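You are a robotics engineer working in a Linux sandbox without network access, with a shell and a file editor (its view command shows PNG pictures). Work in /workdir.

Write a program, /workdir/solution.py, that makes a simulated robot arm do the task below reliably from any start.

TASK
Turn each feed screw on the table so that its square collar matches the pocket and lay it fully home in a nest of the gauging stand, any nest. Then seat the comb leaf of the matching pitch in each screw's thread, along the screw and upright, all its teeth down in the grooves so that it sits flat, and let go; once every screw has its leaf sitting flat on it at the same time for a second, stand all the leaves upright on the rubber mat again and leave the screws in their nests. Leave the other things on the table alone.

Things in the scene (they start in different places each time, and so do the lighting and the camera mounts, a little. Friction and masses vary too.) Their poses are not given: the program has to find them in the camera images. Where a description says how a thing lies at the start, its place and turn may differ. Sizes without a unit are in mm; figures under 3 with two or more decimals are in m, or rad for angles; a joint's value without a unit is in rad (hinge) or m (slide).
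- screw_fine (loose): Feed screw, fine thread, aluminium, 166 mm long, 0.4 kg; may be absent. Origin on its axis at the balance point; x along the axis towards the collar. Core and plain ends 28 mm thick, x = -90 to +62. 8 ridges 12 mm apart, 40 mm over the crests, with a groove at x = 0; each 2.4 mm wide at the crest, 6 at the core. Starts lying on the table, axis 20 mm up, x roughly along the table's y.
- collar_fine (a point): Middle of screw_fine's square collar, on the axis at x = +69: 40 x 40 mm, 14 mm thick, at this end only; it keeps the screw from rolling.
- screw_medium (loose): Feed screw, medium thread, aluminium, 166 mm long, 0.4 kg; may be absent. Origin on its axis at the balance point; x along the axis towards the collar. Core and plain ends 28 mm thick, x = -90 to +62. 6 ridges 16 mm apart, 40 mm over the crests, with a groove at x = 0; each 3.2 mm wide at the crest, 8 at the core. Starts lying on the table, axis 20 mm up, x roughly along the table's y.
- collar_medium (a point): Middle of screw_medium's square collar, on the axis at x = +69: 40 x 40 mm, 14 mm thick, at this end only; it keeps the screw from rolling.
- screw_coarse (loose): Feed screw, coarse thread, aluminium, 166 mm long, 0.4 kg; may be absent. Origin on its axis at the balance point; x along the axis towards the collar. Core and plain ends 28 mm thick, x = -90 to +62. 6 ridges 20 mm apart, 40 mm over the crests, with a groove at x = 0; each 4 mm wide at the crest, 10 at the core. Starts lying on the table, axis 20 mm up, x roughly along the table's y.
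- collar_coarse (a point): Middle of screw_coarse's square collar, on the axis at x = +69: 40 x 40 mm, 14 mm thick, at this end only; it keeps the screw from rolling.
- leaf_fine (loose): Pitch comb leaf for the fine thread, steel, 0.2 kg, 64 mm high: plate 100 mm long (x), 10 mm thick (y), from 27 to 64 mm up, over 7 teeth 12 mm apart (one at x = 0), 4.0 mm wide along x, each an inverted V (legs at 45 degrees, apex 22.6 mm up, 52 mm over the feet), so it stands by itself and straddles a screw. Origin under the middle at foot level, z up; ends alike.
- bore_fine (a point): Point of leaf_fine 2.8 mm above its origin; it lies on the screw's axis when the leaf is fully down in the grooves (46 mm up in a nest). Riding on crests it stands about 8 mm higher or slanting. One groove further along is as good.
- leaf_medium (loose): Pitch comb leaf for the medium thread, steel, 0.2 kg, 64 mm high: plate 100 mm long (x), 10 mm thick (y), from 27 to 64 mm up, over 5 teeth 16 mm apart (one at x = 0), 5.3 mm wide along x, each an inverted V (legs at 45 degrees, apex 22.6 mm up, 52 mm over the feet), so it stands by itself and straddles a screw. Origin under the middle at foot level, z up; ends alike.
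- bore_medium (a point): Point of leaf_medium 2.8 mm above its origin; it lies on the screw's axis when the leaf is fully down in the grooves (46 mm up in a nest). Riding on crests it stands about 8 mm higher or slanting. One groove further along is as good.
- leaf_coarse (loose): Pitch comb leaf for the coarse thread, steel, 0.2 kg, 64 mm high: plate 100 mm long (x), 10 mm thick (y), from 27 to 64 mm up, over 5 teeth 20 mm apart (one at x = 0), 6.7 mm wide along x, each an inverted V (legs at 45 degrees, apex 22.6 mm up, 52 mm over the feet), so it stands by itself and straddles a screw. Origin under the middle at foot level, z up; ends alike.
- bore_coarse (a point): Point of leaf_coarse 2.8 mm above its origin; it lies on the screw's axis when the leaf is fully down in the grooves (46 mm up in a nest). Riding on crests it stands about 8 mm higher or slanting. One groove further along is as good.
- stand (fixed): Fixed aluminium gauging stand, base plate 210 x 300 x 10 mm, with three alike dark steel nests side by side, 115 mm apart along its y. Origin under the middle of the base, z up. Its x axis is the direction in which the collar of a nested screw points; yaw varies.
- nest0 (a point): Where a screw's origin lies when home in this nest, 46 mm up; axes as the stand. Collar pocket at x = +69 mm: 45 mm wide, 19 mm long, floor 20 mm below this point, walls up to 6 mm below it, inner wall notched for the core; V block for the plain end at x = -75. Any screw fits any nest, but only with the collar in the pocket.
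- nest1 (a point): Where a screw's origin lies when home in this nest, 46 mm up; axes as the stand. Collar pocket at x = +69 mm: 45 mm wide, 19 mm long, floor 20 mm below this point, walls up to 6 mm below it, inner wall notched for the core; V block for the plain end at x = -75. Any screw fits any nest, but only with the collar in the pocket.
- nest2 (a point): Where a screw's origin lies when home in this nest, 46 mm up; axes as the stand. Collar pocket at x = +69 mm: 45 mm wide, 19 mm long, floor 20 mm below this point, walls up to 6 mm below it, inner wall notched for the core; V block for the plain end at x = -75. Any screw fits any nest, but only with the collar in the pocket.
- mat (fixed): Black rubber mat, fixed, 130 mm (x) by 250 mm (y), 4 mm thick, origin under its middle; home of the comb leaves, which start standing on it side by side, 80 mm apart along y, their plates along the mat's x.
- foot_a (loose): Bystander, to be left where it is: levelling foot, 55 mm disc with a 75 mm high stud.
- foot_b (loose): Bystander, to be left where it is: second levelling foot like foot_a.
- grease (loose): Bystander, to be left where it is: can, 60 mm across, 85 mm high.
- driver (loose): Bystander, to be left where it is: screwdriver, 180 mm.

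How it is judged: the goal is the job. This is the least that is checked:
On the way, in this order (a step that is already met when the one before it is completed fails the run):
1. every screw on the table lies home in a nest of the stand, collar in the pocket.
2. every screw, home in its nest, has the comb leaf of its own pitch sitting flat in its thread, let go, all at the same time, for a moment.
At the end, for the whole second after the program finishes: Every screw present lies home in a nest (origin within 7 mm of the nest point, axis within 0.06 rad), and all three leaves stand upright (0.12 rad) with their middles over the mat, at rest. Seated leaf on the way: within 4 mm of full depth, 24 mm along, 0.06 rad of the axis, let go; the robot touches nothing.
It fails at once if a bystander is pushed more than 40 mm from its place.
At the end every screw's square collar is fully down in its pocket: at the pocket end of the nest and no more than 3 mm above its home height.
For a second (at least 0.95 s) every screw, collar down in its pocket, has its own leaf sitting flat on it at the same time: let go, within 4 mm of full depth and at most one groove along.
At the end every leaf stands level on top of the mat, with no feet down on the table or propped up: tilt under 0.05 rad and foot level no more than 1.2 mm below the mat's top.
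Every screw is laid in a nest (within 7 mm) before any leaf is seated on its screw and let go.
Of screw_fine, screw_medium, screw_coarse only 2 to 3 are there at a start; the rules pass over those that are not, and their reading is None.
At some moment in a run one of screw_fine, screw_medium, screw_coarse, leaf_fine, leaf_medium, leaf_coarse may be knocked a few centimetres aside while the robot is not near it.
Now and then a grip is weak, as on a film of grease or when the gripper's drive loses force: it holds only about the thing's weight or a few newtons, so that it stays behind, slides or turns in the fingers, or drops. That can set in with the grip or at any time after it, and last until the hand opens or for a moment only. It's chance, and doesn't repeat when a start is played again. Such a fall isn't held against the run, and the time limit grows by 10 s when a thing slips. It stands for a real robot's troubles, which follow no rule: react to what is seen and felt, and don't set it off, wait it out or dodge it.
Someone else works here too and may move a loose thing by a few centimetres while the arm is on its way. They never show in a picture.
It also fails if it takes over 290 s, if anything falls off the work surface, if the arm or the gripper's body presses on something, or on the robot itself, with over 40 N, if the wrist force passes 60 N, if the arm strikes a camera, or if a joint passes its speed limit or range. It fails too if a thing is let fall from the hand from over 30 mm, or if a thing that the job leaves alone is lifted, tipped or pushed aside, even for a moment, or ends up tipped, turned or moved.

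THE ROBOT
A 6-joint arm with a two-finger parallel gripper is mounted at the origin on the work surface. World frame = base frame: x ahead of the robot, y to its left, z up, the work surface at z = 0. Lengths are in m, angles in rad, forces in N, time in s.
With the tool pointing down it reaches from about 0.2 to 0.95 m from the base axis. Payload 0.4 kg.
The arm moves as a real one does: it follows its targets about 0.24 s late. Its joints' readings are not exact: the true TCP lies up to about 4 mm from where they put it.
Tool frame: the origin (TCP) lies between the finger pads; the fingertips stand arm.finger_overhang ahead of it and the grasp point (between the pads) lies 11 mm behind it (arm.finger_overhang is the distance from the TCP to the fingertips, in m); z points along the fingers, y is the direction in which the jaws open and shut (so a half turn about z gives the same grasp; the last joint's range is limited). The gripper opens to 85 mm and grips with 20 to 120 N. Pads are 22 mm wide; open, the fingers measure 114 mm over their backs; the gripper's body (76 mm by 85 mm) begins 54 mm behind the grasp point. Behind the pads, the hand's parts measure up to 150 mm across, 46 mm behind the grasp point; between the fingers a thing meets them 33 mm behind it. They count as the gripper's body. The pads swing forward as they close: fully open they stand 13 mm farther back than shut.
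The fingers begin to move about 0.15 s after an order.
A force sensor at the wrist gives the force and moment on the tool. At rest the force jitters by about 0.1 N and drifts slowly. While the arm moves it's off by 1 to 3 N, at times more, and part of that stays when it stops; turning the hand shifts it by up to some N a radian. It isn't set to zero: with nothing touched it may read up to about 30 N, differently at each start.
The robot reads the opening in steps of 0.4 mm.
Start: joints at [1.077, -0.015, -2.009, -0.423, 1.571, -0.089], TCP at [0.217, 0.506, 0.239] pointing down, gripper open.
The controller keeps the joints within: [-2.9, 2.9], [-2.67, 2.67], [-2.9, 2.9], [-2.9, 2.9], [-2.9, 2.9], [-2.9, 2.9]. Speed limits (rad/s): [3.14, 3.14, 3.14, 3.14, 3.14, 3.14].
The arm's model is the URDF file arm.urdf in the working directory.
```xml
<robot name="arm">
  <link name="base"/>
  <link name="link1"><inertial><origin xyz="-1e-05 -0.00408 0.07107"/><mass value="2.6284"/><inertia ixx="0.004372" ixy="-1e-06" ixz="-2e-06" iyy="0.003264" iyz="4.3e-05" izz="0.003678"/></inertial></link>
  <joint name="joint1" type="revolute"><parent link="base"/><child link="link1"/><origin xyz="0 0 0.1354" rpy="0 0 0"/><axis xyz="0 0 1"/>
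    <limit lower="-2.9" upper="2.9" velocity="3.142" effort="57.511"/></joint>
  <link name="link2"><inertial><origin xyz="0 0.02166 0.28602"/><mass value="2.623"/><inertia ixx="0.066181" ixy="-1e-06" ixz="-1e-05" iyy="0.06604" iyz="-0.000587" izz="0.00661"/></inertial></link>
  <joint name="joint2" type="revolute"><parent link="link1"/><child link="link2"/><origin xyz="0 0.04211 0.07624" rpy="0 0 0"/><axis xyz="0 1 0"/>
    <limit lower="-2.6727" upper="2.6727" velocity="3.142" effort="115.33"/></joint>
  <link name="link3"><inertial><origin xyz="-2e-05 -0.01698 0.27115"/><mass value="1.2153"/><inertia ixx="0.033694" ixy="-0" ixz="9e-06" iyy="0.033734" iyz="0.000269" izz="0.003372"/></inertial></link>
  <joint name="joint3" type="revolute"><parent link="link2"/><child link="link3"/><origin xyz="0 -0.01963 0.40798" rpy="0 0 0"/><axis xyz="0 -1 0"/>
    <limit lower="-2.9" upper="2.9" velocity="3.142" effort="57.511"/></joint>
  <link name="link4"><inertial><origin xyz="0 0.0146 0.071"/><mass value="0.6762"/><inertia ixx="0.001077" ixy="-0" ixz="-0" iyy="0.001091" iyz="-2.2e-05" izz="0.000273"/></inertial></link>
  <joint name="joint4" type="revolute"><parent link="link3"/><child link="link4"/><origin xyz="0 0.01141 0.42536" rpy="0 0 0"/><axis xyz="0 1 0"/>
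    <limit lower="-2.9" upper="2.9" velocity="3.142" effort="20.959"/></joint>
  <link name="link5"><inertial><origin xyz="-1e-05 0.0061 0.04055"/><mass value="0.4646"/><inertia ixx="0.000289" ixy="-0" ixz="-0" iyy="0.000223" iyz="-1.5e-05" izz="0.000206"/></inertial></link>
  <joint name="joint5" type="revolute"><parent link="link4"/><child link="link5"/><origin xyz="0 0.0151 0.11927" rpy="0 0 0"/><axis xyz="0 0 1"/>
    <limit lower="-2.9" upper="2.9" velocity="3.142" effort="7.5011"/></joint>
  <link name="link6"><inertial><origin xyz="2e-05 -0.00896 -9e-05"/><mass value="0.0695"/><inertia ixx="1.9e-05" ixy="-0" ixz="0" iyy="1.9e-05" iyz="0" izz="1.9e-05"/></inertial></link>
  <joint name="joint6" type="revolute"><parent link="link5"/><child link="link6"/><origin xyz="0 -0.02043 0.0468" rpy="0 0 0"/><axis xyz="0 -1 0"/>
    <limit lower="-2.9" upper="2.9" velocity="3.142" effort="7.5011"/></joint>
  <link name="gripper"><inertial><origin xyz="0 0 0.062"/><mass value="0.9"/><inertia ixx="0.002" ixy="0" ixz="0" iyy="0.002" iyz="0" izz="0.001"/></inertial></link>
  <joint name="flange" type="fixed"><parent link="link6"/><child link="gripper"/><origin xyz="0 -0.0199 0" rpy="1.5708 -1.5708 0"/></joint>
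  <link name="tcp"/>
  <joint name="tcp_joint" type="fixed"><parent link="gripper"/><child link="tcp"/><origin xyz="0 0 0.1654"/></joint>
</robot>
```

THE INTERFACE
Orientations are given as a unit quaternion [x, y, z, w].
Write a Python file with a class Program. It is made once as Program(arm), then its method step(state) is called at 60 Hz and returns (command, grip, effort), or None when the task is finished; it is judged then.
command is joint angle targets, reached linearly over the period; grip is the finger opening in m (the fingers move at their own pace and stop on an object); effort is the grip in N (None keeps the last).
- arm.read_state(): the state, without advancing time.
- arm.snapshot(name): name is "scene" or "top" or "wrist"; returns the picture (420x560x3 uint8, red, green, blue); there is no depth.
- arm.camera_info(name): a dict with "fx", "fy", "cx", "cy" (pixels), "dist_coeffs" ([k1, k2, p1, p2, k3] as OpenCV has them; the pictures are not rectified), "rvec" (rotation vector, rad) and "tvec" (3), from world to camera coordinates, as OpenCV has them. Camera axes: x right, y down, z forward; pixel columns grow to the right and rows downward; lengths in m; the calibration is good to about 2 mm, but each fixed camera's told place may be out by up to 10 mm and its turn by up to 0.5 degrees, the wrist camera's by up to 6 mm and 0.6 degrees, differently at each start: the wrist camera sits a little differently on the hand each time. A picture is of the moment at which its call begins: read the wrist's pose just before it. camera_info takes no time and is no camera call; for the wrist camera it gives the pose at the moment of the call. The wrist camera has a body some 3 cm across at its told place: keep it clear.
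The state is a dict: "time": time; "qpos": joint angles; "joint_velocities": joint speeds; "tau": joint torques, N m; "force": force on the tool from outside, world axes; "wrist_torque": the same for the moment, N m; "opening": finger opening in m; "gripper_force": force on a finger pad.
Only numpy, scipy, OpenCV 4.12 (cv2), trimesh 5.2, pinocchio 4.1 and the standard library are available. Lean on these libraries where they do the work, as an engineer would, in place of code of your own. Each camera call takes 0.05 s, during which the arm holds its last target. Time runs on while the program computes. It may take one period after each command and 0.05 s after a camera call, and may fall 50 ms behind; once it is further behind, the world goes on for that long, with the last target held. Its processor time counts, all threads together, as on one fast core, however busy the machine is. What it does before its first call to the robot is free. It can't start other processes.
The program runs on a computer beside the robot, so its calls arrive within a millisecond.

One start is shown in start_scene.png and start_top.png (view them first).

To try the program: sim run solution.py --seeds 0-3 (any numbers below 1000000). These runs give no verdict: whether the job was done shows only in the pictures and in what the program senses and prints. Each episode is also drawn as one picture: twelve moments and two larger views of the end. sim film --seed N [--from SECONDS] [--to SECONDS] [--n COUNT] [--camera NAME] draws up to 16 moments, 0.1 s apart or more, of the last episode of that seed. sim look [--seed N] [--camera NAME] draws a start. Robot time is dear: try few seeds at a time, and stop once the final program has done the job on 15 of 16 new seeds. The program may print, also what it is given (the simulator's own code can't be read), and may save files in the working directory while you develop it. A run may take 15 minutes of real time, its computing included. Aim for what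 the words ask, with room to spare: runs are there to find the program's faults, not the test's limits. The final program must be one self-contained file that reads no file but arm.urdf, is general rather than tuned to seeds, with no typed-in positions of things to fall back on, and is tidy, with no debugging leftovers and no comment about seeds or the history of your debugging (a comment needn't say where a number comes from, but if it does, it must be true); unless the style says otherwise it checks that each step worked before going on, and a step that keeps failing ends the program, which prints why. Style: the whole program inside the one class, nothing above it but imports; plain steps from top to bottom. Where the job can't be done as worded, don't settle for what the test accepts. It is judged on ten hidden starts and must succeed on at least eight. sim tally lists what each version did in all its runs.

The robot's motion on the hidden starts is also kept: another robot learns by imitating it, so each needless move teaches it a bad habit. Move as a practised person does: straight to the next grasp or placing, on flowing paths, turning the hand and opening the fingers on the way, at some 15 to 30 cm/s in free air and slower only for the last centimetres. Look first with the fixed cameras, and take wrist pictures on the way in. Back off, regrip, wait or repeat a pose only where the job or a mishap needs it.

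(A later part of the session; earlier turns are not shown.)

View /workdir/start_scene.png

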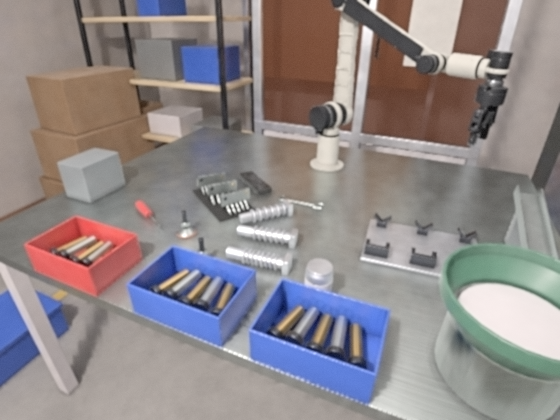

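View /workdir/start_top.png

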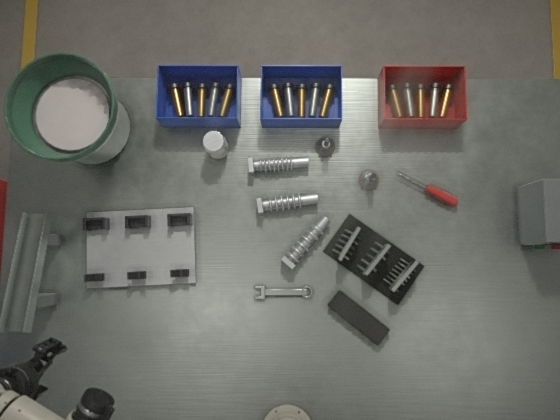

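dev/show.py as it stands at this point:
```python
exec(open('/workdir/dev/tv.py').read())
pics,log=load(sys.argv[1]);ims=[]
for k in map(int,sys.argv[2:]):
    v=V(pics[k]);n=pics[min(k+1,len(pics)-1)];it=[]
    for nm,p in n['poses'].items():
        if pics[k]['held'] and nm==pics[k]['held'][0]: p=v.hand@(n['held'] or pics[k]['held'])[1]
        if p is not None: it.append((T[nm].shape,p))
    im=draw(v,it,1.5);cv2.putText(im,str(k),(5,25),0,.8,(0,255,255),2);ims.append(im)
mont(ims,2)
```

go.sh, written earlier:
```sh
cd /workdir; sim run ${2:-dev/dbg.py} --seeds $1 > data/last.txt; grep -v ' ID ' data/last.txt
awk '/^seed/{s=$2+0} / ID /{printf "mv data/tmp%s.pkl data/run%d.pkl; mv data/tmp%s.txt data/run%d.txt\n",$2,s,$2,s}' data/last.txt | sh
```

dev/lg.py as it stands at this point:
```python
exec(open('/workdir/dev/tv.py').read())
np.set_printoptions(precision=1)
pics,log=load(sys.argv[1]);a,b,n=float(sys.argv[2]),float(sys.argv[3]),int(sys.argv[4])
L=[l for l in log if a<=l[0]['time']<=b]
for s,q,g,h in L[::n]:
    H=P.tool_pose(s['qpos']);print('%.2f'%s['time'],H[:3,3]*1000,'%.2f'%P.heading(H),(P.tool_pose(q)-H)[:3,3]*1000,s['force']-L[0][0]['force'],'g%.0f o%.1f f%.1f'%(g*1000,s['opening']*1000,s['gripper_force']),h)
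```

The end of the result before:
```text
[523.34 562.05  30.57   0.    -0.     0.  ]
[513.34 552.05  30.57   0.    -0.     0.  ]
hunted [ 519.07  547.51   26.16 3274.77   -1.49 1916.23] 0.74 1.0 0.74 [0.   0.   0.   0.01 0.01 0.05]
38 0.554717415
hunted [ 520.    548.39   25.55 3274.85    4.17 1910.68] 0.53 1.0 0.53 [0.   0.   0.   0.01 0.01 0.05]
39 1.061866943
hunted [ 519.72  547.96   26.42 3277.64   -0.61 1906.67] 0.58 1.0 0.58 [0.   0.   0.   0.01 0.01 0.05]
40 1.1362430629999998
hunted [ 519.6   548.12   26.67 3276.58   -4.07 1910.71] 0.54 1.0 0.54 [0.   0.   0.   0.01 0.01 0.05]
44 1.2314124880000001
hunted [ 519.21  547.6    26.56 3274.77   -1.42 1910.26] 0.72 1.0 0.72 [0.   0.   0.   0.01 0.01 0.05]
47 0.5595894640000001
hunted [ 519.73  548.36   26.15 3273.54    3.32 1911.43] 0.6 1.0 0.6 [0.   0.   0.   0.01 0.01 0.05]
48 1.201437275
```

```bash
cd /workdir; cat > dev/t10.py <<'E'
exec(open('/workdir/dev/tv.py').read())
pics,log=load(1003)
def ray(v,u):
    i=v.info;K=np.array([[i['fx'],0,i['cx']],[0,i['fy'],i['cy']],[0,0,1]]);d=np.r_[cv2.undistortPoints(np.array([[u]],float),K,i['dist_coeffs'])[0,0],1];return v.eye[:3,3],v.eye[:3,:3]@d
a,b=ray(V(pics[39]),(21,96));c,d=ray(V(pics[36]),(57,198))
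t=np.linalg.lstsq(np.c_[b,-d],c-a,rcond=None)[0];print((a+b*t[0])*1000,(c+d*t[1])*1000)
E
python3 dev/t10.py; sh dev/go.sh 3;  grep -v 'screw?\|hunt ' data/run3.txt | cut -c1-170 | awk '$1>44' | head -90
```

```text
[561.98 622.02 105.61] [566.8  615.59 102.6 ]
seed 3: ran (110.63 s, 0.7 s of it while the program computed)
  peaks (forces smoothed over 0.04 s; joint_speed as a share of its limit): {'wrist_N': 13.61, 'joint_speed': 0.7}; upsets: ['screw_fine was moved 25 mm at 2.6 s', 'leaf_coarse knocked at 42.4 s']
  printed:
    0.6 s: found screw_medium, screw_coarse, screw_fine
    5.0 s: screw_coarse slipped out of the fingers
    13.0 s: screw_coarse has shifted in the fingers
    14.2 s: screw_fine has been moved
    60.7 s: leaf_coarse has left its place
    71.8 s: leaf_coarse has been set straight
    81.3 s: every screw has its leaf sitting flat on it
    109.1 s: done: the screws are in their nests and the leaves stand on the mat
seed 3 drawn, picture: /workdir/pics/film_64_3.png
1 run
44.82 #30 spot leaf_medium 0.06 [ 0.4  1.4 -0.   0.5  0.  -0.6] 0.84 0.84 1.00 z 2.51
45.20 #31 spot leaf_medium 0.02 [ 0.2  0.3 -0.2  1.9  1.2  3.7] 0.87 0.87 0.99 z 2.34
49.45 #32 grip leaf_medium [-0.2 -0.2 -0.2  0.5  5.1  0.6] 0.66 0.48
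49.55 #32 spot stand 0.02 [ 0.5  0.2  0.9  0.2 -6.5 -0.3] 0.70 0.70 0.67 z -0.85
49.57 #32 spot screw_medium 0.00 [ 0.9  0.4  0.1 -0.2  0.5 -1.3] 0.80 0.80 0.82 z 44.67
49.85 #33 grip leaf_medium [-0.1  0.2 -0.2  0.8  0.9 -0.1] 0.59 0.48
49.85 #33 spot screw_medium 0.00 [-0.2 -0.1  0.   0.  -0.2  0.5] 0.89 0.89 0.62 z 44.69
51.32 #33 down leaf_medium [ 0.3 -0.1 -0.5 -0.9 -1.5  0.1]
51.50 #34 top screw_fine False 0.35 0.72 0 [-0. -0.] 0.35 [-0. -0.  0.  0.  0.  0.]
51.55 #34 top leaf_fine False 0.49 0.92 0.14 [-1.   1.7] 0.52 [-1.   1.7 -0.   0.   0.  -0. ]
51.93 #35 spot leaf_medium 0.01 [ 0.3 -0.1 -0.3 -1.4 -2.1  1.1] 0.60 0.60 0.77 z 41.57
51.93 #35 plan leaf_fine screw 1.46 [ 539.2 -336.4   44.6 -525.6    0.     0. ] 81.16
54.78 #36 spot leaf_fine 0.06 [ 0.8  1.  -0.1 -6.8 -0.3  1.8] 0.77 0.77 0.99 z 2.51
55.18 #37 spot leaf_fine 0.02 [ 0.3  0.5 -0.1  4.1  0.7  2.3] 0.80 0.80 0.99 z 2.36
58.73 #38 grip leaf_fine [-0.2  0.1 -0.3 -4.7  4.2  0.4] 0.66 0.49
58.80 #38 spot stand 0.02 [ 0.4 -0.7  0.9 -2.5 -4.1 -1.3] 0.72 0.72 0.41 z 0.08
58.82 #38 spot screw_fine 0.00 [ 0.3  0.3  0.  -1.6  0.4  0.2] 0.71 0.71 0.83 z 45.33
59.15 #39 grip leaf_fine [-0.1 -0.1 -0.2  0.8  1.1  0.5] 0.58 0.49
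59.22 #39 spot screw_fine 0.00 [-0.3  0.1 -0.   0.1  0.  -0.1] 0.86 0.86 0.55 z 45.29
60.50 #39 down leaf_fine [ 0.5 -0.4 -1.4 -1.8 -1.7  0. ]
60.67 #40 top leaf_coarse True 0.07 0.59 0.38 [6.1 3.8] 0.24 [ -5.8  60.2   0.4   0.5  -1.8 300. ]
60.67 #40 ** leaf_coarse has left its place
61.10 #41 spot leaf_fine 0.01 [  0.6  -0.5  -0.3 -11.   -4.   -2.3] 0.47 0.47 0.77 z 42.19
63.68 #42 hunted [ 524.3  545.    24.7 3442.9   -8.4 1912.1] 0.52 1.00 0.52 (0.004, 0.004, 0.001, 0.01, 0.008, 0.05)
63.68 #42 plan leaf_coarse table 8.36 [  519.6   560.7    36.4 -1262.9  -662.1   -10.6] 31.16
65.22 #43 spot leaf_coarse 0.06 [ -0.8   0.2  -1.6   1.7  -1.6 -22. ] 0.63 0.63 0.91 z 25.38
65.56 #44 spot leaf_coarse 0.02 [ 0.5 -0.6 -0.5 -3.5 18.7 10.5] 0.49 0.48 0.67 z 24.99
69.86 #45 grip leaf_coarse [-0.1  0.4 -0.4 -2.1 -0.3  1.3] 0.46 0.46
71.31 #45 down leaf_coarse [-0.5  0.3  0.1 -0.6  5.1  0. ]
71.51 #46 top screw_coarse False 0.46 0.70 0 [ 0. -0.] 0.44 [ 2.  -0.1 -0.   0.   0.   0. ]
71.56 #46 top leaf_fine True 0.31 0.66 0.07 [0. 0.] 0.31 [ 0.  0. -0.  0. -0. -0.]
71.61 #46 top leaf_medium True 0.35 0.58 0.10 [2.1 1.9] 0.39 [ 8.1  1.7 -0.  -0.  -0.   0. ]
71.76 #46 ** leaf_coarse has been set straight
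71.76 #46 plan leaf_coarse screw 2.27 [524.1   0.3  41.4  -0.    0.    0. ] 77.13
73.11 #47 spot leaf_coarse 0.06 [ 3.2 13.7 -2.8 -0.2  3.4  0.6] 0.55 0.15 0.91 z -3.44
73.62 #48 spot leaf_coarse 0.02 [-0.6  0.5  1.2  2.6  6.   8.4] 0.62 0.62 0.96 z -2.26
77.56 #49 grip leaf_coarse [-0.2 -0.   0.  -1.4  4.2 -0.4] 0.60 0.48
77.66 #49 spot stand 0.02 [-1.1  0.6 -2.  -2.5  1.1  1.4] 0.67 0.67 0.75 z -1.91
77.67 #49 spot screw_coarse 0.00 [ 0.3  0.4  0.1 -0.6  0.1 -0.2] 0.79 0.79 0.85 z 44.48
78.01 #50 grip leaf_coarse [ 0.   0.2 -0.2 -0.8  1.4 -1.2] 0.61 0.48
78.12 #50 spot screw_coarse 0.00 [-0.4 -0.3  0.   0.2 -0.1 -0.6] 0.95 0.95 0.54 z 44.49
79.36 #50 down leaf_coarse [ 0.8 -0.5 -0.4 -2.8 -3.5  1.3]
79.53 #51 top leaf_fine True 0.31 0.60 0.09 [-0. -0.] 0.31 [-0. -0.  0.  0. -0. -0.]
79.58 #51 top leaf_medium True 0.37 0.56 0.14 [6.1 1.8] 0.37 [ 6.1  1.8 -0.  -0.  -0.   0. ]
79.96 #52 spot leaf_coarse 0.01 [ 0.7 -0.3 -0.2 -7.  -0.4  2.1] 0.55 0.55 0.78 z 41.45
81.09 #54 top leaf_fine True 0.31 0.60 0.09 [-0. -0.] 0.30 [-0. -0.  0.  0. -0. -0.]
81.22 #54 spot leaf_medium 0.01 [ 0.5 -0.3  0.   0.2 -0.8  0.8] 0.60 0.60 0.83 z 41.59
81.28 #54 spot leaf_coarse 0.01 [ 0.1 -0.  -0.1 -4.7 -1.1  1.6] 0.53 0.53 0.97 z 41.38
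81.28 #54 ** every screw has its leaf sitting flat on it
81.28 #54 plan leaf_fine mat 0.67 [516.1 259.5  84.2  36.   -0.    0. ] 19.99
82.38 #55 spot leaf_fine 0.06 [ 0.3  0.7 -0.5 12.7 -3.3  1.9] 0.56 0.56 0.78 z 41.69
82.78 #56 spot leaf_fine 0.02 [  0.1  -0.4  -0.2 -11.8  -2.1   0.6] 0.38 0.38 0.99 z 41.53
86.38 #57 grip leaf_fine [-0.7 -0.1 -0.2  0.  -5.  -0.1] 0.75 0.47
86.38 #57 spot mat 0.00 [ 0.5  0.3 -1.3 -0.5  0.5 -0.3] 1.01 1.01 0.70 z -2.73
87.78 #57 down leaf_fine [-0.3  0.   0.9  1.6 -6.8  0.1]
87.94 #58 top screw_fine False 0.32 0.59 0 [-2.2 -3.9] 0.32 [   0.2    6.    -0.    -0.4   -0.7 -100. ]
87.96 #58 top leaf_medium True 0.38 0.48 0.14 [6.1 1.8] 0.37 [ 6.1  1.8 -0.   0.   0.  -0. ]
87.99 #58 top leaf_coarse True 0.45 0.74 0.14 [-6.   0.2] 0.44 [-6.   0.2  0.   0.  -0.  -0. ]
88.44 #59 spot leaf_fine 0.01 [-0.7 -0.1  0.1  0.7  0.2 -1.5] 0.71 0.71 0.78 z 1.42
88.44 #59 plan leaf_medium mat 1.44 [513.1 373.8  83.6  32.4  -0.    0. ] 19.86
91.26 #60 spot leaf_medium 0.06 [ 0.1  1.   0.1 -8.5 -0.2  1.3] 0.78 0.78 0.78 z 41.73
91.59 #61 spot leaf_medium 0.02 [-0.3 -0.3 -0.1  8.1 -0.7 -1.9] 0.60 0.60 0.98 z 41.62
95.78 #62 grip leaf_medium [-0.1 -0.1 -0.2  0.  -4.9  1.4] 0.77 0.49
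95.78 #62 spot mat 0.00 [-0.2  0.   0.4 -0.1  2.1 -0.5] 1.11 1.11 0.99 z -2.33
97.24 #62 down leaf_medium [ -0.3   0.    0.6   1.9 -11.    0.2]
97.42 #63 top screw_medium False 0.38 0.67 0 [-2.   0.1] 0.37 [-2.   0.1  0.  -0.   0.   0. ]
97.49 #63 top screw_fine False 0.32 0.59 0 [-2.2 -3.9] 0.32 [   0.2    6.    -0.    -0.4   -0.7 -100. ]
97.54 #63 top leaf_coarse True 0.46 0.71 0.14 [-6.   0.2] 0.45 [-6.   0.2  0.   0.  -0.  -0. ]
97.84 #64 spot leaf_medium 0.01 [-0.8  0.1 -0.   2.  -0.5 -5.8] 0.74 0.74 0.81 z 1.65
97.84 #64 plan leaf_coarse mat 1.58 [508.9 489.6  83.4  36.5  -0.    0. ] 19.81
101.31 #65 spot leaf_coarse 0.06 [ 0.4  0.8  0.  -0.5  0.1  0.5] 0.61 0.61 0.78 z 41.38
101.67 #66 spot leaf_coarse 0.02 [-0.3 -0.3 -0.   5.3  0.1 -2.9] 0.61 0.61 0.98 z 41.36
106.62 #67 grip leaf_coarse [ 0.3 -0.2 -0.2 -0.8 -5.5  1.6] 0.76 0.48
106.62 #67 spot mat 0.00 [-0.2 -0.1  0.9 -2.9 -0.5 -0.5] 1.11 1.11 0.91 z -1.42
108.11 #67 down leaf_coarse [ -0.3   0.3  -0.3   8.2 -10.   -0.1]
108.28 #68 top screw_medium False 0.38 0.65 0 [-2.   0.1] 0.37 [-2.   0.1  0.  -0.   0.   0. ]
108.31 #68 top screw_coarse False 0.51 0.71 0 [0. 0.] 0.49 [ 0.  0.  0. -0.  0. -0.]
108.38 #68 top screw_fine False 0.32 0.72 0 [-2.   0.1] 0.32 [   0.2    6.    -0.    -0.4   -0.7 -100. ]
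108.42 #68 top leaf_fine False 0.54 0.88 0.15 [-1.6 -1.2] 0.54 [-1.6 -1.2 -0.   0.  -0.  -0. ]
108.47 #68 top leaf_medium False 0.56 0.88 0.20 [-1.6 -1.2] 0.57 [-1.6 -1.2 -0.  -0.  -0.   0. ]
108.67 #69 spot leaf_coarse 0.01 [ -1.    0.1  -0.1   5.5   0.6 -14.7] 0.76 0.76 0.81 z 2.18
109.14 #69 ** done: the screws are in their nests and the leaves stand on the mat
```

```bash
cd /workdir; sim film --seed 3 --from 63.5 --to 73 --n 12; grep -v 'screw?\|hunt ' data/run3.txt | cut -c1-170 | awk '$1<16'
```

```text
picture: /workdir/pics/part_0_3.png
0.57 #1 pads [ 1.5  1.8 -3.4  0.7 -2.3 -0.6] 0.98
0.57 #1 ** found screw_medium, screw_coarse, screw_fine
0.57 #1 plan screw_coarse nest 4.51 [ 524.1   -0.8   17.  1627.4   -0.     0. ] 55.35
3.00 #2 spot screw_coarse 0.06 [ -8.1   3.   -2.2   1.2 -12.9 -41.9] 0.63 0.63 0.98 z 17.87
3.42 #3 spot screw_coarse 0.02 [-0.2  0.1  0.3 -0.3 -2.2 -1.4] 0.68 0.68 1.00 z 18.19
5.03 #3 ** screw_coarse slipped out of the fingers
5.93 #4 hunted [  524.8     8.     18.7 -1555.9    -5.5    -2.3] 0.53 0.86 0.53 (0.004, 0.004, 0.001, 0.01, 0.008, 0.05)
7.25 #5 hunted [  524.7     8.1    19.5 -1558.4    -1.6    -0.1] 0.74 1.00 0.74 (0.004, 0.004, 0.001, 0.01, 0.008, 0.05)
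7.25 #5 plan screw_coarse nest 4.19 [ 524.7    8.1   16.5 1583.2   -0.     0. ] 54.82
7.67 #6 spot screw_coarse 0.06 [ 0.1  0.  -0.3 -0.1 -2.2 -0.3] 0.73 0.73 1.00 z 19.15
8.25 #7 spot screw_coarse 0.02 [ 0.1  0.1 -0.3 -0.8 -4.5  0.6] 0.61 0.61 1.00 z 18.85
12.10 #8 grip screw_coarse [-0.3 -0.1 -0.3 -0.  -1.8 -0. ] 0.19 0.48
12.42 #8 slid? [-0.6  0.  -4.6 -0.  26.  -0.1] 0.38 0.33
12.47 #8 spot stand 0.02 [-1.8  7.  -1.2 -5.3 -5.9 -8.8] 0.82 0.73 0.34 z -1.57
12.90 #9 grip screw_coarse [-3.5 -0.  -0.4  0.   0.3 -1.8] 0.40 0.51
13.00 #9 slid? [ 0.6 -0.1 -5.9 -0.1  4.5 -2.6] 0.58 0.58
13.00 #9 ** screw_coarse has shifted in the fingers
13.02 #9 spot stand 0.00 [ 0.4 -0.1  1.4 -9.6  1.3  1.4] 0.81 0.81 0.19 z -0.20
14.00 #9 down screw_coarse [ 0.3  0.7  1.9 -1.5 -4.8  0.8]
14.18 #10 top screw_medium False 0.48 0.88 0 [0. 0.] 0.48 [ 0.  0.  0. -0.  0. -0.]
14.22 #10 top screw_fine False 0.02 0.50 0 [1.6 7. ] 0.30 [-19.8  18.1   0.    0.   -0.    0. ]
14.22 #10 ** screw_fine has been moved
14.25 #10 top leaf_fine False 0.49 0.92 0.13 [-1.   1.7] 0.52 [-1.   1.7 -0.   0.   0.  -0. ]
14.28 #10 top leaf_medium False 0.56 0.86 0.11 [-1.3  1.5] 0.56 [-1.3  1.5 -0.  -0.  -0.   0. ]
14.32 #10 top leaf_coarse False 0.74 0.91 0.19 [0. 0.] 0.73 [ 0.  0.  0. -0. -0.  0.]
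14.65 #11 spot screw_coarse 0.01 [ 0.6  0.6  0.5 -0.  -0.6  1.7] 0.44 0.44 0.62 z 44.28
14.65 #11 plan screw_medium nest 5.90 [ 644.9  -71.7   15.8 1535.9   -0.     0. ] 55.03
```

View /workdir/pics/part_0_3.png

```bash
cd /workdir; cp data/run3.pkl data/run1013.pkl; python3 dev/show.py 3 8 9 44 45; python3 dev/lg.py 3 4.3 5.1 3;  python3 dev/lg.py 3 8.8 10.3 5
```

View /workdir/pics/a.png

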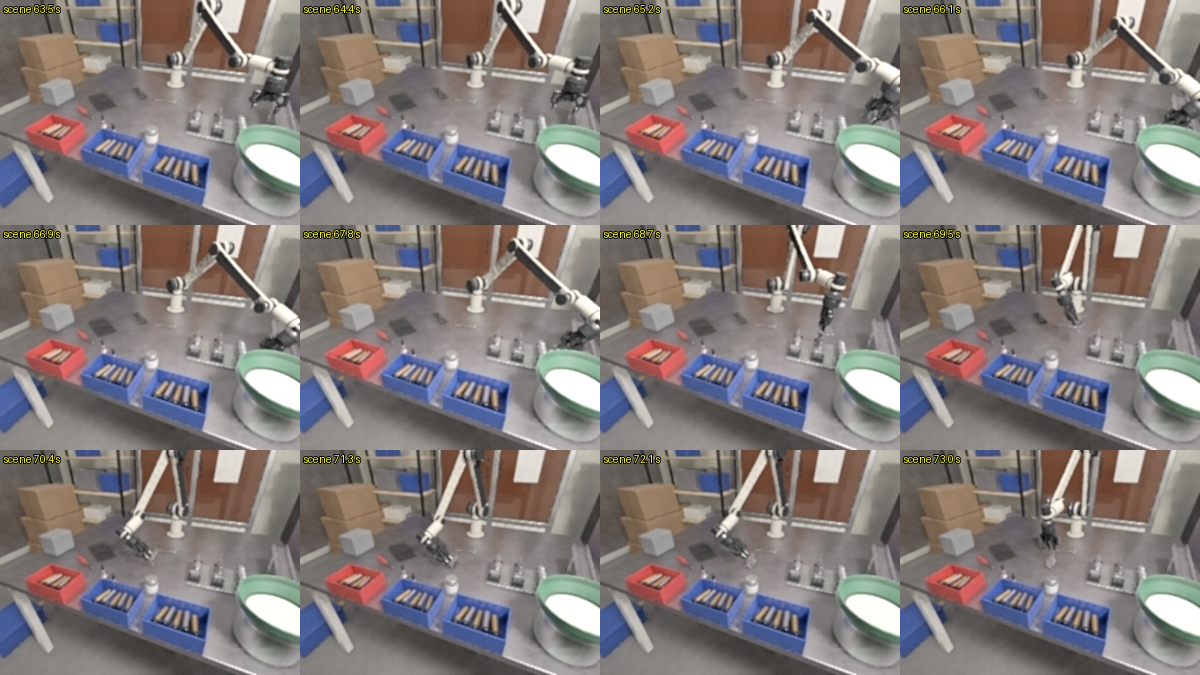

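```text
4.30 [526.5   8.1  16.7] 1.59 [ 0.2 -0.5 -1.5] [0. 0. 0.] g0 o55.9 f0.0 None
4.35 [526.6   8.   16.1] 1.58 [ 0.1 -0.4 -0.9] [-0.5 -0.2 -0.2] g0 o55.9 f0.0 None
4.40 [526.7   8.   15.8] 1.58 [-0.  -0.3 -0.6] [-0.2 -0.1  0.2] g0 o50.3 f0.0 None
4.45 [526.7   7.9  15.6] 1.58 [-0.  -0.2 -0.4] [-0.4 -0.1  0.2] g0 o42.7 f0.0 None
4.50 [527.1   7.9  16. ] 1.58 [-0.4 -0.2 -0.8] [-6.3  0.3 10.4] g0 o37.1 f59.5 None
4.55 [527.1   7.9  16. ] 1.58 [-0.5 -0.2 -0.8] [-5.4  0.7  9. ] g0 o37.1 f58.9 screw_coarse
4.60 [527.2   7.9  16. ] 1.58 [-0.5 -0.2  1.1] [-5.6  0.3  9.1] g0 o37.1 f58.9 screw_coarse
4.65 [527.1   7.9  16. ] 1.58 [-0.5 -0.2  5.9] [-5.8  0.5  9.1] g0 o37.1 f58.9 screw_coarse
4.70 [527.2   7.9  16. ] 1.58 [-0.5 -0.2 13.6] [-1.6  0.2  3.9] g0 o37.1 f59.6 screw_coarse
4.75 [526.8   7.9  16.2] 1.58 [-0.2 -0.2 23.3] [ 2.1 -0.1 -2.7] g0 o37.1 f59.0 screw_coarse
4.80 [525.3   8.   16.9] 1.59 [ 1.4 -0.3 34.1] [-0.1  0.2 -5.3] g0 o37.5 f43.9 screw_coarse
4.85 [524.8   7.8  20.5] 1.58 [ 1.8  1.6 42.3] [ 0.3  0.8 -4.7] g0 o37.9 f38.4 screw_coarse
4.90 [524.4   7.5  26.2] 1.58 [ 2.   6.1 47.4] [ 0.   0.6 -3.5] g0 o37.9 f32.7 screw_coarse
4.95 [524.3   6.2  33.7] 1.58 [ 1.8 14.6 49.8] [ 0.  -0.5  0.6] g0 o36.7 f7.9 screw_coarse
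5.00 [525.5   6.3  43.2] 1.58 [ 0.2 24.5 49.6] [ 0.6 -0.7 -0.1] g0 o29.1 f0.0 screw_coarse
5.05 [525.1   8.1  51.8] 1.59 [ 0.6 26.6 43.4] [ 0.1 -0.7 -1. ] g56 o21.1 f0.0 None
5.10 [525.   11.7  60.9] 1.60 [ 0.6 22.9 34.3] [-0.5 -1.2 -0.2] g56 o13.2 f0.0 None
8.80 [525.    8.5  46.6] 1.58 [-0.1 -0.5 -8.8] [0. 0. 0.] g56 o55.9 f0.0 None
8.88 [524.9   8.3  43.7] 1.58 [-0.1 -0.3 -8.8] [ 0.2 -0.5 -0.2] g56 o55.9 f0.0 None
8.97 [524.9   8.1  40.7] 1.58 [-0.1 -0.2 -8.8] [ 0.9 -0.2 -0.4] g56 o55.9 f0.0 None
9.05 [524.9   8.   37.8] 1.58 [-0.1 -0.1 -8.8] [ 0.3  0.4 -0.4] g56 o55.9 f0.0 None
9.13 [524.9   8.   34.9] 1.58 [-0.1 -0.  -8.8] [ 0.4 -0.2 -0.4] g56 o55.9 f0.0 None
9.22 [524.9   8.   32. ] 1.58 [-0.1  0.  -8.8] [0.1 0.1 0.1] g56 o55.9 f0.0 None
9.30 [524.9   8.   29. ] 1.58 [-0.   0.  -8.8] [ 0.  -0.2  0.4] g56 o55.9 f0.0 None
9.38 [524.9   7.9  26.1] 1.58 [-0.   0.  -8.8] [-0.1 -0.2 -0.2] g56 o55.9 f0.0 None
9.47 [524.9   7.9  23.2] 1.58 [-0.1  0.  -7.9] [ 0.1 -0.4  0.3] g56 o55.9 f0.0 None
9.55 [524.8   8.   20.4] 1.58 [ 0.   0.  -5.4] [ 0.2 -0.4  0.3] g56 o55.9 f0.0 None
9.63 [524.8   8.   18.1] 1.58 [ 0.1  0.  -2.5] [ 0.1 -0.  -0. ] g56 o55.9 f0.0 None
9.72 [524.8   7.9  16.8] 1.58 [ 0.1  0.  -0.9] [ 0.3 -0.2  0. ] g0 o55.9 f0.0 None
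9.80 [524.8   8.   16.3] 1.58 [ 0.   0.  -0.4] [ 0.2 -0.2  0.1] g0 o55.9 f0.0 None
9.88 [524.9   7.9  16.1] 1.58 [-0.   0.  -0.2] [ 0.3 -0.3  0.1] g0 o45.1 f0.0 None
9.97 [525.3   8.   16.4] 1.58 [-0.4  0.  -0.6] [-4.5  0.3  9.5] g0 o37.1 f58.9 None
10.05 [525.3   8.   16.4] 1.58 [-0.5  0.   1.3] [-4.9  0.4  9.8] g0 o37.1 f58.9 screw_coarse
10.13 [525.3   8.   16.4] 1.58 [-0.5  0.  10.9] [-4.8  0.4  9.8] g0 o37.1 f58.9 screw_coarse
10.22 [524.5   8.   16.8] 1.58 [ 0.4  0.  27. ] [ 1.1 -0.1 -4. ] g0 o37.1 f60.3 screw_coarse
10.30 [522.2   7.7  20.3] 1.58 [ 2.6  2.  43.1] [-0.6 -0.6 -5.8] g0 o37.1 f60.5 screw_coarse
```

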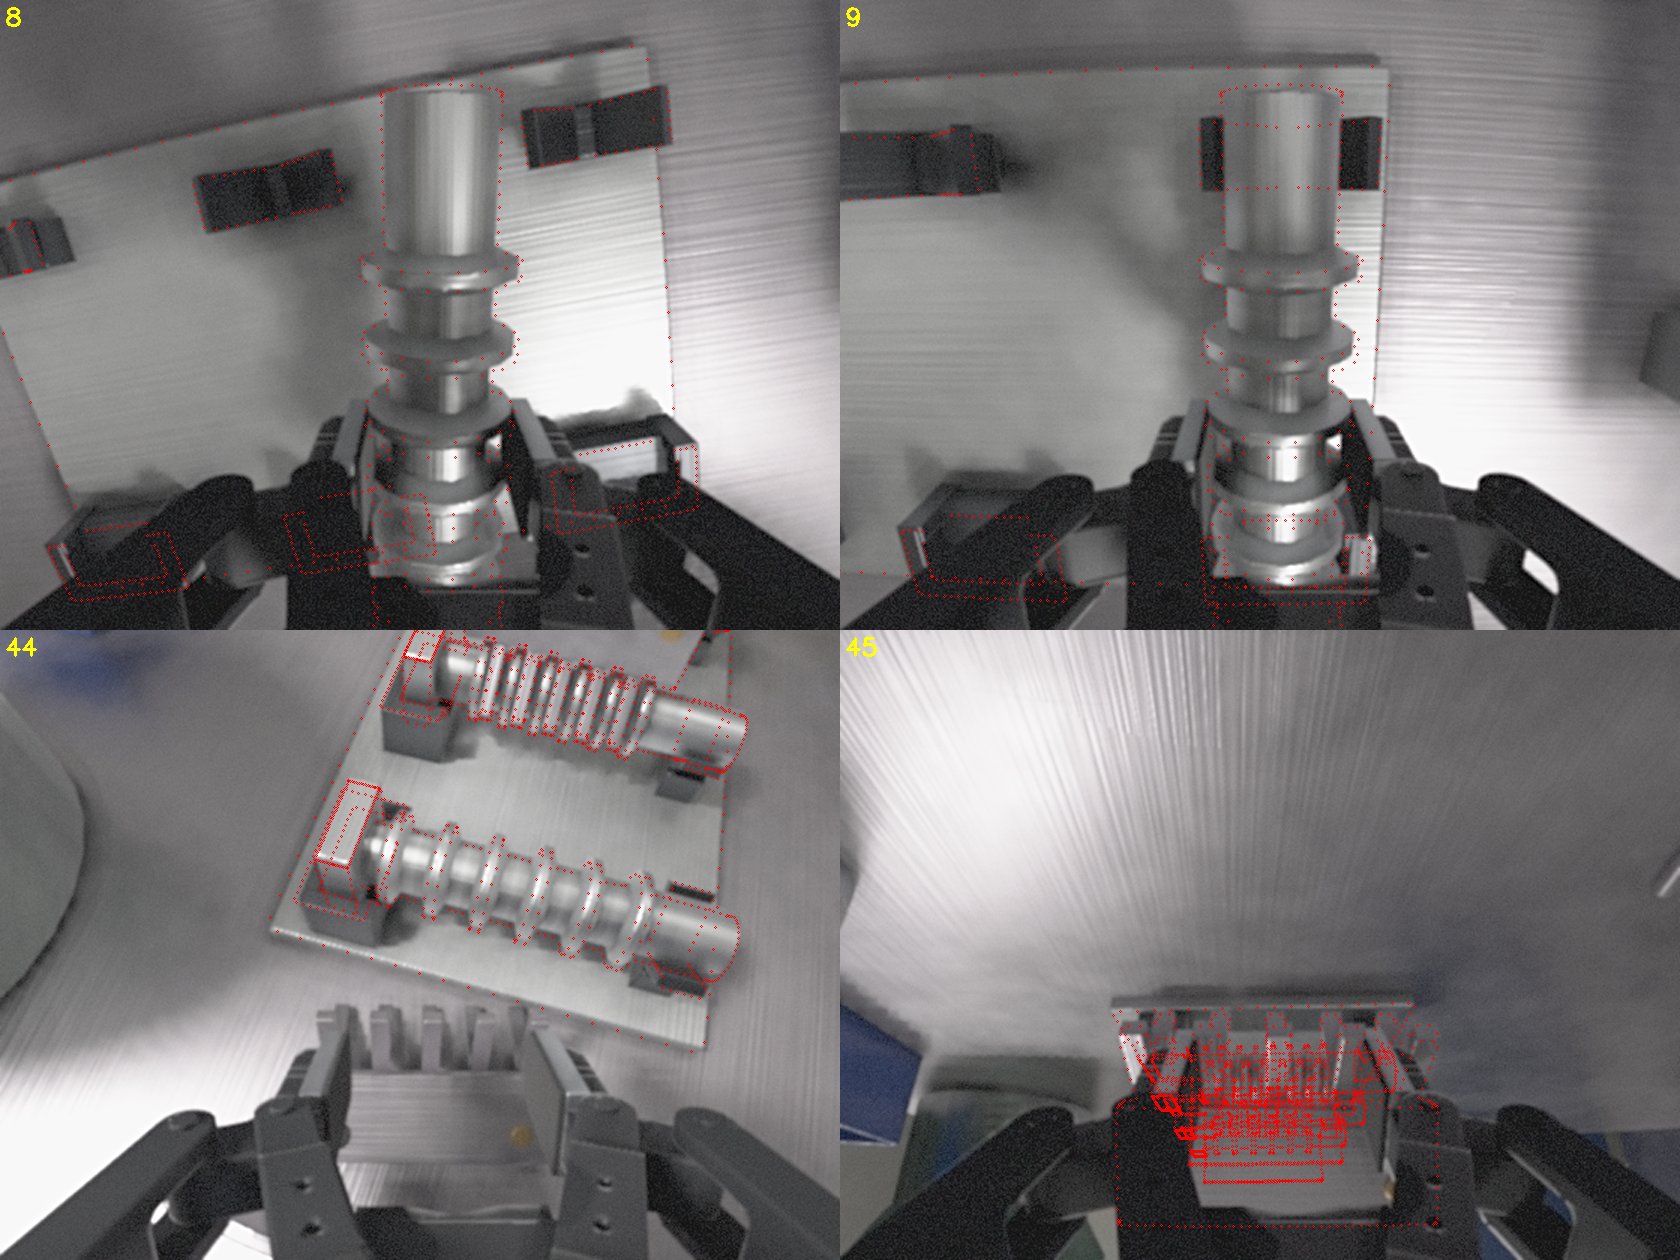

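```bash
cd /workdir; python3 dev/lg.py 3 10.1 14.2 8; cat > dev/t11.py <<'E'
exec(open('/workdir/dev/tv.py').read())
for seed in sys.argv[1:]:
  pics,log=load(seed)
  for k,p in enumerate(pics):
    if p['held'] and p['held'][0][:3]=='scr':
        v=V(p);n,H=p['held'];sh=T[n].shape
        r=max((run(P.fit(v,sh,v.hand@P.frame(z=z)@H,(.005,.001,.01,.01,.05,.01))) for z in (-.005,0,.005,.01)),key=lambda r:r.score)
        print(seed,k,n,pr(P.DOWN@H),pr(P.DOWN@np.linalg.inv(v.hand)@r.pose),round(r.score,2),p['state']['opening'])
E
python3 dev/t11.py 1003 1013 4 1001 2
```

```text
10.10 [525.3   8.   16.4] 1.58 [-0.5  0.   6.1] [0. 0. 0.] g0 o37.1 f58.9 screw_coarse
10.23 [523.8   7.9  16.9] 1.58 [ 1.   0.1 30.8] [  5.1  -1.4 -15.3] g0 o37.1 f60.4 screw_coarse
10.37 [521.7   7.2  28.2] 1.58 [ 2.9  8.9 49.3] [  4.1   0.  -15.3] g0 o37.1 f60.5 screw_coarse
10.50 [520.7   7.8  49.8] 1.59 [ 2.9 35.7 49.5] [  3.6  -2.  -14. ] g0 o37.1 f60.5 screw_coarse
10.63 [521.7  22.3  73.8] 1.64 [ 0.5 61.5 29. ] [  4.2  -2.2 -14.6] g0 o37.1 f60.5 screw_coarse
10.77 [521.6  50.3  88.6] 1.74 [-0.7 71.9 10.5] [  4.5  -1.2 -14.5] g0 o37.1 f60.5 screw_coarse
10.90 [520.1  85.2  93.1] 1.85 [-0.6 74.4  6. ] [  3.7  -1.5 -14.9] g0 o37.1 f60.5 screw_coarse
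11.03 [519.6 122.   95.7] 1.98 [-1.3 74.9  3.4] [  4.2  -0.8 -14.1] g0 o37.1 f60.5 screw_coarse
11.17 [518.3 159.6  96.1] 2.11 [-1.3 74.5  3.1] [  4.4  -0.5 -15.2] g0 o37.1 f60.5 screw_coarse
11.30 [517.5 196.8  96.4] 2.23 [-1.8 74.7  2.7] [  4.4  -1.1 -14.7] g0 o37.1 f55.2 screw_coarse
11.43 [516.1 233.7  96.1] 2.36 [-1.8 75.1  3. ] [  4.7  -0.5 -13.6] g0 o36.7 f60.5 screw_coarse
11.57 [515.2 270.7  96.2] 2.49 [-2.2 75.4  3. ] [  3.8   0.3 -13.8] g0 o36.7 f60.5 screw_coarse
11.70 [514.3 307.8  96.2] 2.61 [-2.5 75.6  3. ] [  4.4  -0.5 -13.9] g0 o36.7 f60.5 screw_coarse
11.83 [513.3 344.9  96.1] 2.74 [-2.8 75.8  3. ] [  4.8  -0.6 -15.3] g0 o36.7 f60.5 screw_coarse
11.97 [512.3 382.2  96. ] 2.86 [-3.1 75.4  3.1] [  4.7  -0.1 -15.4] g0 o36.7 f60.5 screw_coarse
12.10 [511.2 419.1  96. ] 2.99 [-2.8 61.7  2.4] [  4.4  -1.1 -13.7] g0 o36.7 f60.5 screw_coarse
12.28 [507.7 459.5  95.6] 3.12 [ 0.5 25.9 -4.8] [  4.1  -0.1 -13.1] g0 o36.7 f60.5 screw_coarse
12.42 [507.3 473.9  92.7] -3.12 [  1.1   7.6 -16.9] [  4.9   0.2 -13.9] g0 o36.7 f60.5 screw_coarse
12.55 [507.7 478.8  84.3] -3.10 [  0.1   5.8 -20.6] [  4.5  -0.9 -13.7] g0 o36.7 f60.5 screw_coarse
12.68 [508.4 480.7  73. ] -3.10 [ -1.7   9.9 -12.8] [  4.6  -0.4 -14.1] g0 o36.7 f60.5 screw_coarse
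12.82 [509.3 482.8  64.8] -3.11 [-2.3  5.7 -2.5] [  4.1  -2.1 -13.8] g0 o36.7 f60.7 screw_coarse
13.00 [508.7 487.2  63.6] -3.11 [-1.6  1.3 -1.3] [  5.   -0.7 -14. ] g0 o36.7 f60.5 screw_coarse
13.13 [506.4 489.3  62.6] -3.11 [ 0.1 -0.6  3.4] [  4.6  -1.1 -14.2] g0 o36.7 f60.5 screw_coarse
13.27 [504.9 490.9  62.7] -3.10 [ 1.4 -2.3  1.7] [  3.8  -0.6 -14.6] g0 o36.7 f60.5 screw_coarse
13.40 [505.8 490.4  63.1] -3.10 [ 0.6 -1.8 -5.4] [  4.5  -1.  -14.3] g0 o36.7 f60.5 screw_coarse
13.53 [507.1 490.7  63.8] -3.10 [ -0.7  -2.  -10.7] [  4.5  -0.8 -14.2] g0 o36.7 f60.5 screw_coarse
13.67 [506.9 490.1  59.7] -3.11 [ -0.5  -1.4 -11.1] [  4.4  -1.  -14.1] g0 o36.7 f60.5 screw_coarse
13.80 [506.5 489.3  53.9] -3.11 [-0.1 -0.6 -7.7] [  4.1  -1.  -13.8] g0 o36.7 f60.5 screw_coarse
13.93 [506.4 489.1  49.8] -3.11 [-0.  -0.5 -4.7] [  2.7  -1.5 -11.7] g0 o36.7 f60.7 screw_coarse
14.12 [506.9 489.5  48.8] -3.10 [-0.5 -0.9  0.4] [ 0.9 -2.6 -7.9] g56 o36.7 f61.0 None
1003 4 screw_coarse [   -0.1      0.       2.21     0.       0.   -3141.59] [  -0.34   -0.07    2.49   -0.05  -16.98 3140.19] 0.39 0.037107
1003 5 screw_coarse [  -0.26   -0.11    2.23   -0.01   -1.79 3141.27] [   0.9    -0.07    4.22   -0.06   -6.92 3141.45] 0.56 0.037107
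1003 10 screw_medium [   -0.       0.       2.       0.       0.   -3141.59] [   -0.13    -0.1      2.53    -0.1     -9.82 -3140.66] 0.45 0.037107
1003 11 screw_medium [   -0.15    -0.07     2.23    -0.02    -0.83 -3140.83] [   -0.28    -0.11     2.54    -0.14   -11.23 -3139.2 ] 0.52 0.037107
1003 16 screw_fine [-0.45  0.    2.2   0.   -0.    0.  ] [-0.28  0.05  2.27 -0.25 16.7  -1.25] 0.78 0.036708
1003 17 screw_fine [-0.03  0.07  2.06 -0.03  3.63 -0.98] [-0.09 -0.06  2.38 -1.02 13.95 -1.41] 0.79 0.036708
1013 8 screw_coarse [    0.02     0.       2.43     0.       0.   -3141.59] [   0.6    -0.01   -2.11   -0.03   23.37 3141.4 ] 0.38 0.036708
1013 9 screw_coarse [    0.02     0.       2.43     0.       0.   -3141.59] [  -0.54    0.02   -3.54   -0.11    5.35 3139.53] 0.57 0.036708
1013 14 screw_medium [    0.01     0.       2.02     0.       0.   -3141.59] [   -0.09    -0.07     2.71    -0.1    -11.93 -3141.58] 0.45 0.037107
1013 15 screw_medium [   -0.11    -0.07     2.32    -0.02    -1.03 -3141.25] [   -0.22    -0.1      2.65    -0.13    -9.73 -3139.42] 0.53 0.037107
1013 20 screw_fine [-0.44  0.    2.19  0.   -0.    0.  ] [-0.28  0.07  2.24  0.48 16.64 -1.34] 0.79 0.036708
1013 21 screw_fine [-0.04  0.06  2.04  0.17  3.87 -0.78] [-0.13 -0.04  2.38 -0.49 14.67 -1.43] 0.79 0.036708
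4 4 screw_medium [-0.63  0.    2.11  0.   -0.    0.  ] [  1.43   0.21   0.14  -4.96 -74.79   5.31] 0.61 0.037107
4 5 screw_medium [-0.14  0.37  2.81 -1.85 -5.49  2.6 ] [  0.28   0.06   2.74  -0.95 -15.01  -3.23] 0.68 0.037107
4 10 screw_coarse [-0.35  0.    2.02  0.    0.    0.  ] [-0.89  0.28  2.36 -0.69 41.85 -0.67] 0.69 0.037107
4 11 screw_coarse [-0.21  0.26  1.61 -0.17  4.5  -0.31] [-0.68  0.21  3.13  1.94 43.86  0.08] 0.77 0.037107
1001 4 screw_medium [   0.45    0.     -0.15  250.      0.   3141.59] [   0.97    0.21   -0.72  250.11    8.02 3139.75] 0.4 0.037107
1001 5 screw_medium [   0.97    0.15   -0.36  250.03    1.   3140.32] [    0.92    -0.1     -0.16   250.       1.51 -3140.98] 0.4 0.037107
1001 10 screw_fine [ 0.44 -0.    2.09  0.    0.    0.  ] [-0.06  0.12  2.59 -0.22 23.5   1.39] 0.61 0.037107
1001 11 screw_fine [0.26 0.15 2.35 0.02 5.12 1.53] [-0.1  -0.09  2.66  2.22 23.38  2.17] 0.69 0.037107
2 4 screw_medium [ 0.75  0.    1.98  0.74 11.74  0.  ] [ 0.91  0.    3.92 -0.11 21.11 -0.96] 0.68 0.037107
2 5 screw_medium [ 0.48  0.05  3.2   0.98 28.73 -2.04] [ 1.26  0.04  4.35  0.93 14.44 -1.24] 0.67 0.037107
2 10 screw_coarse [-0.52  0.    2.09 -0.33 12.77  0.  ] [-0.56 -0.05  2.48 -0.63  8.67  1.8 ] 0.62 0.037107
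2 11 screw_coarse [-1.16  0.11  1.81 -2.07 23.07 -1.58] [-0.26  0.09  2.86 -3.61  6.6  -1.88] 0.68 0.037107
```

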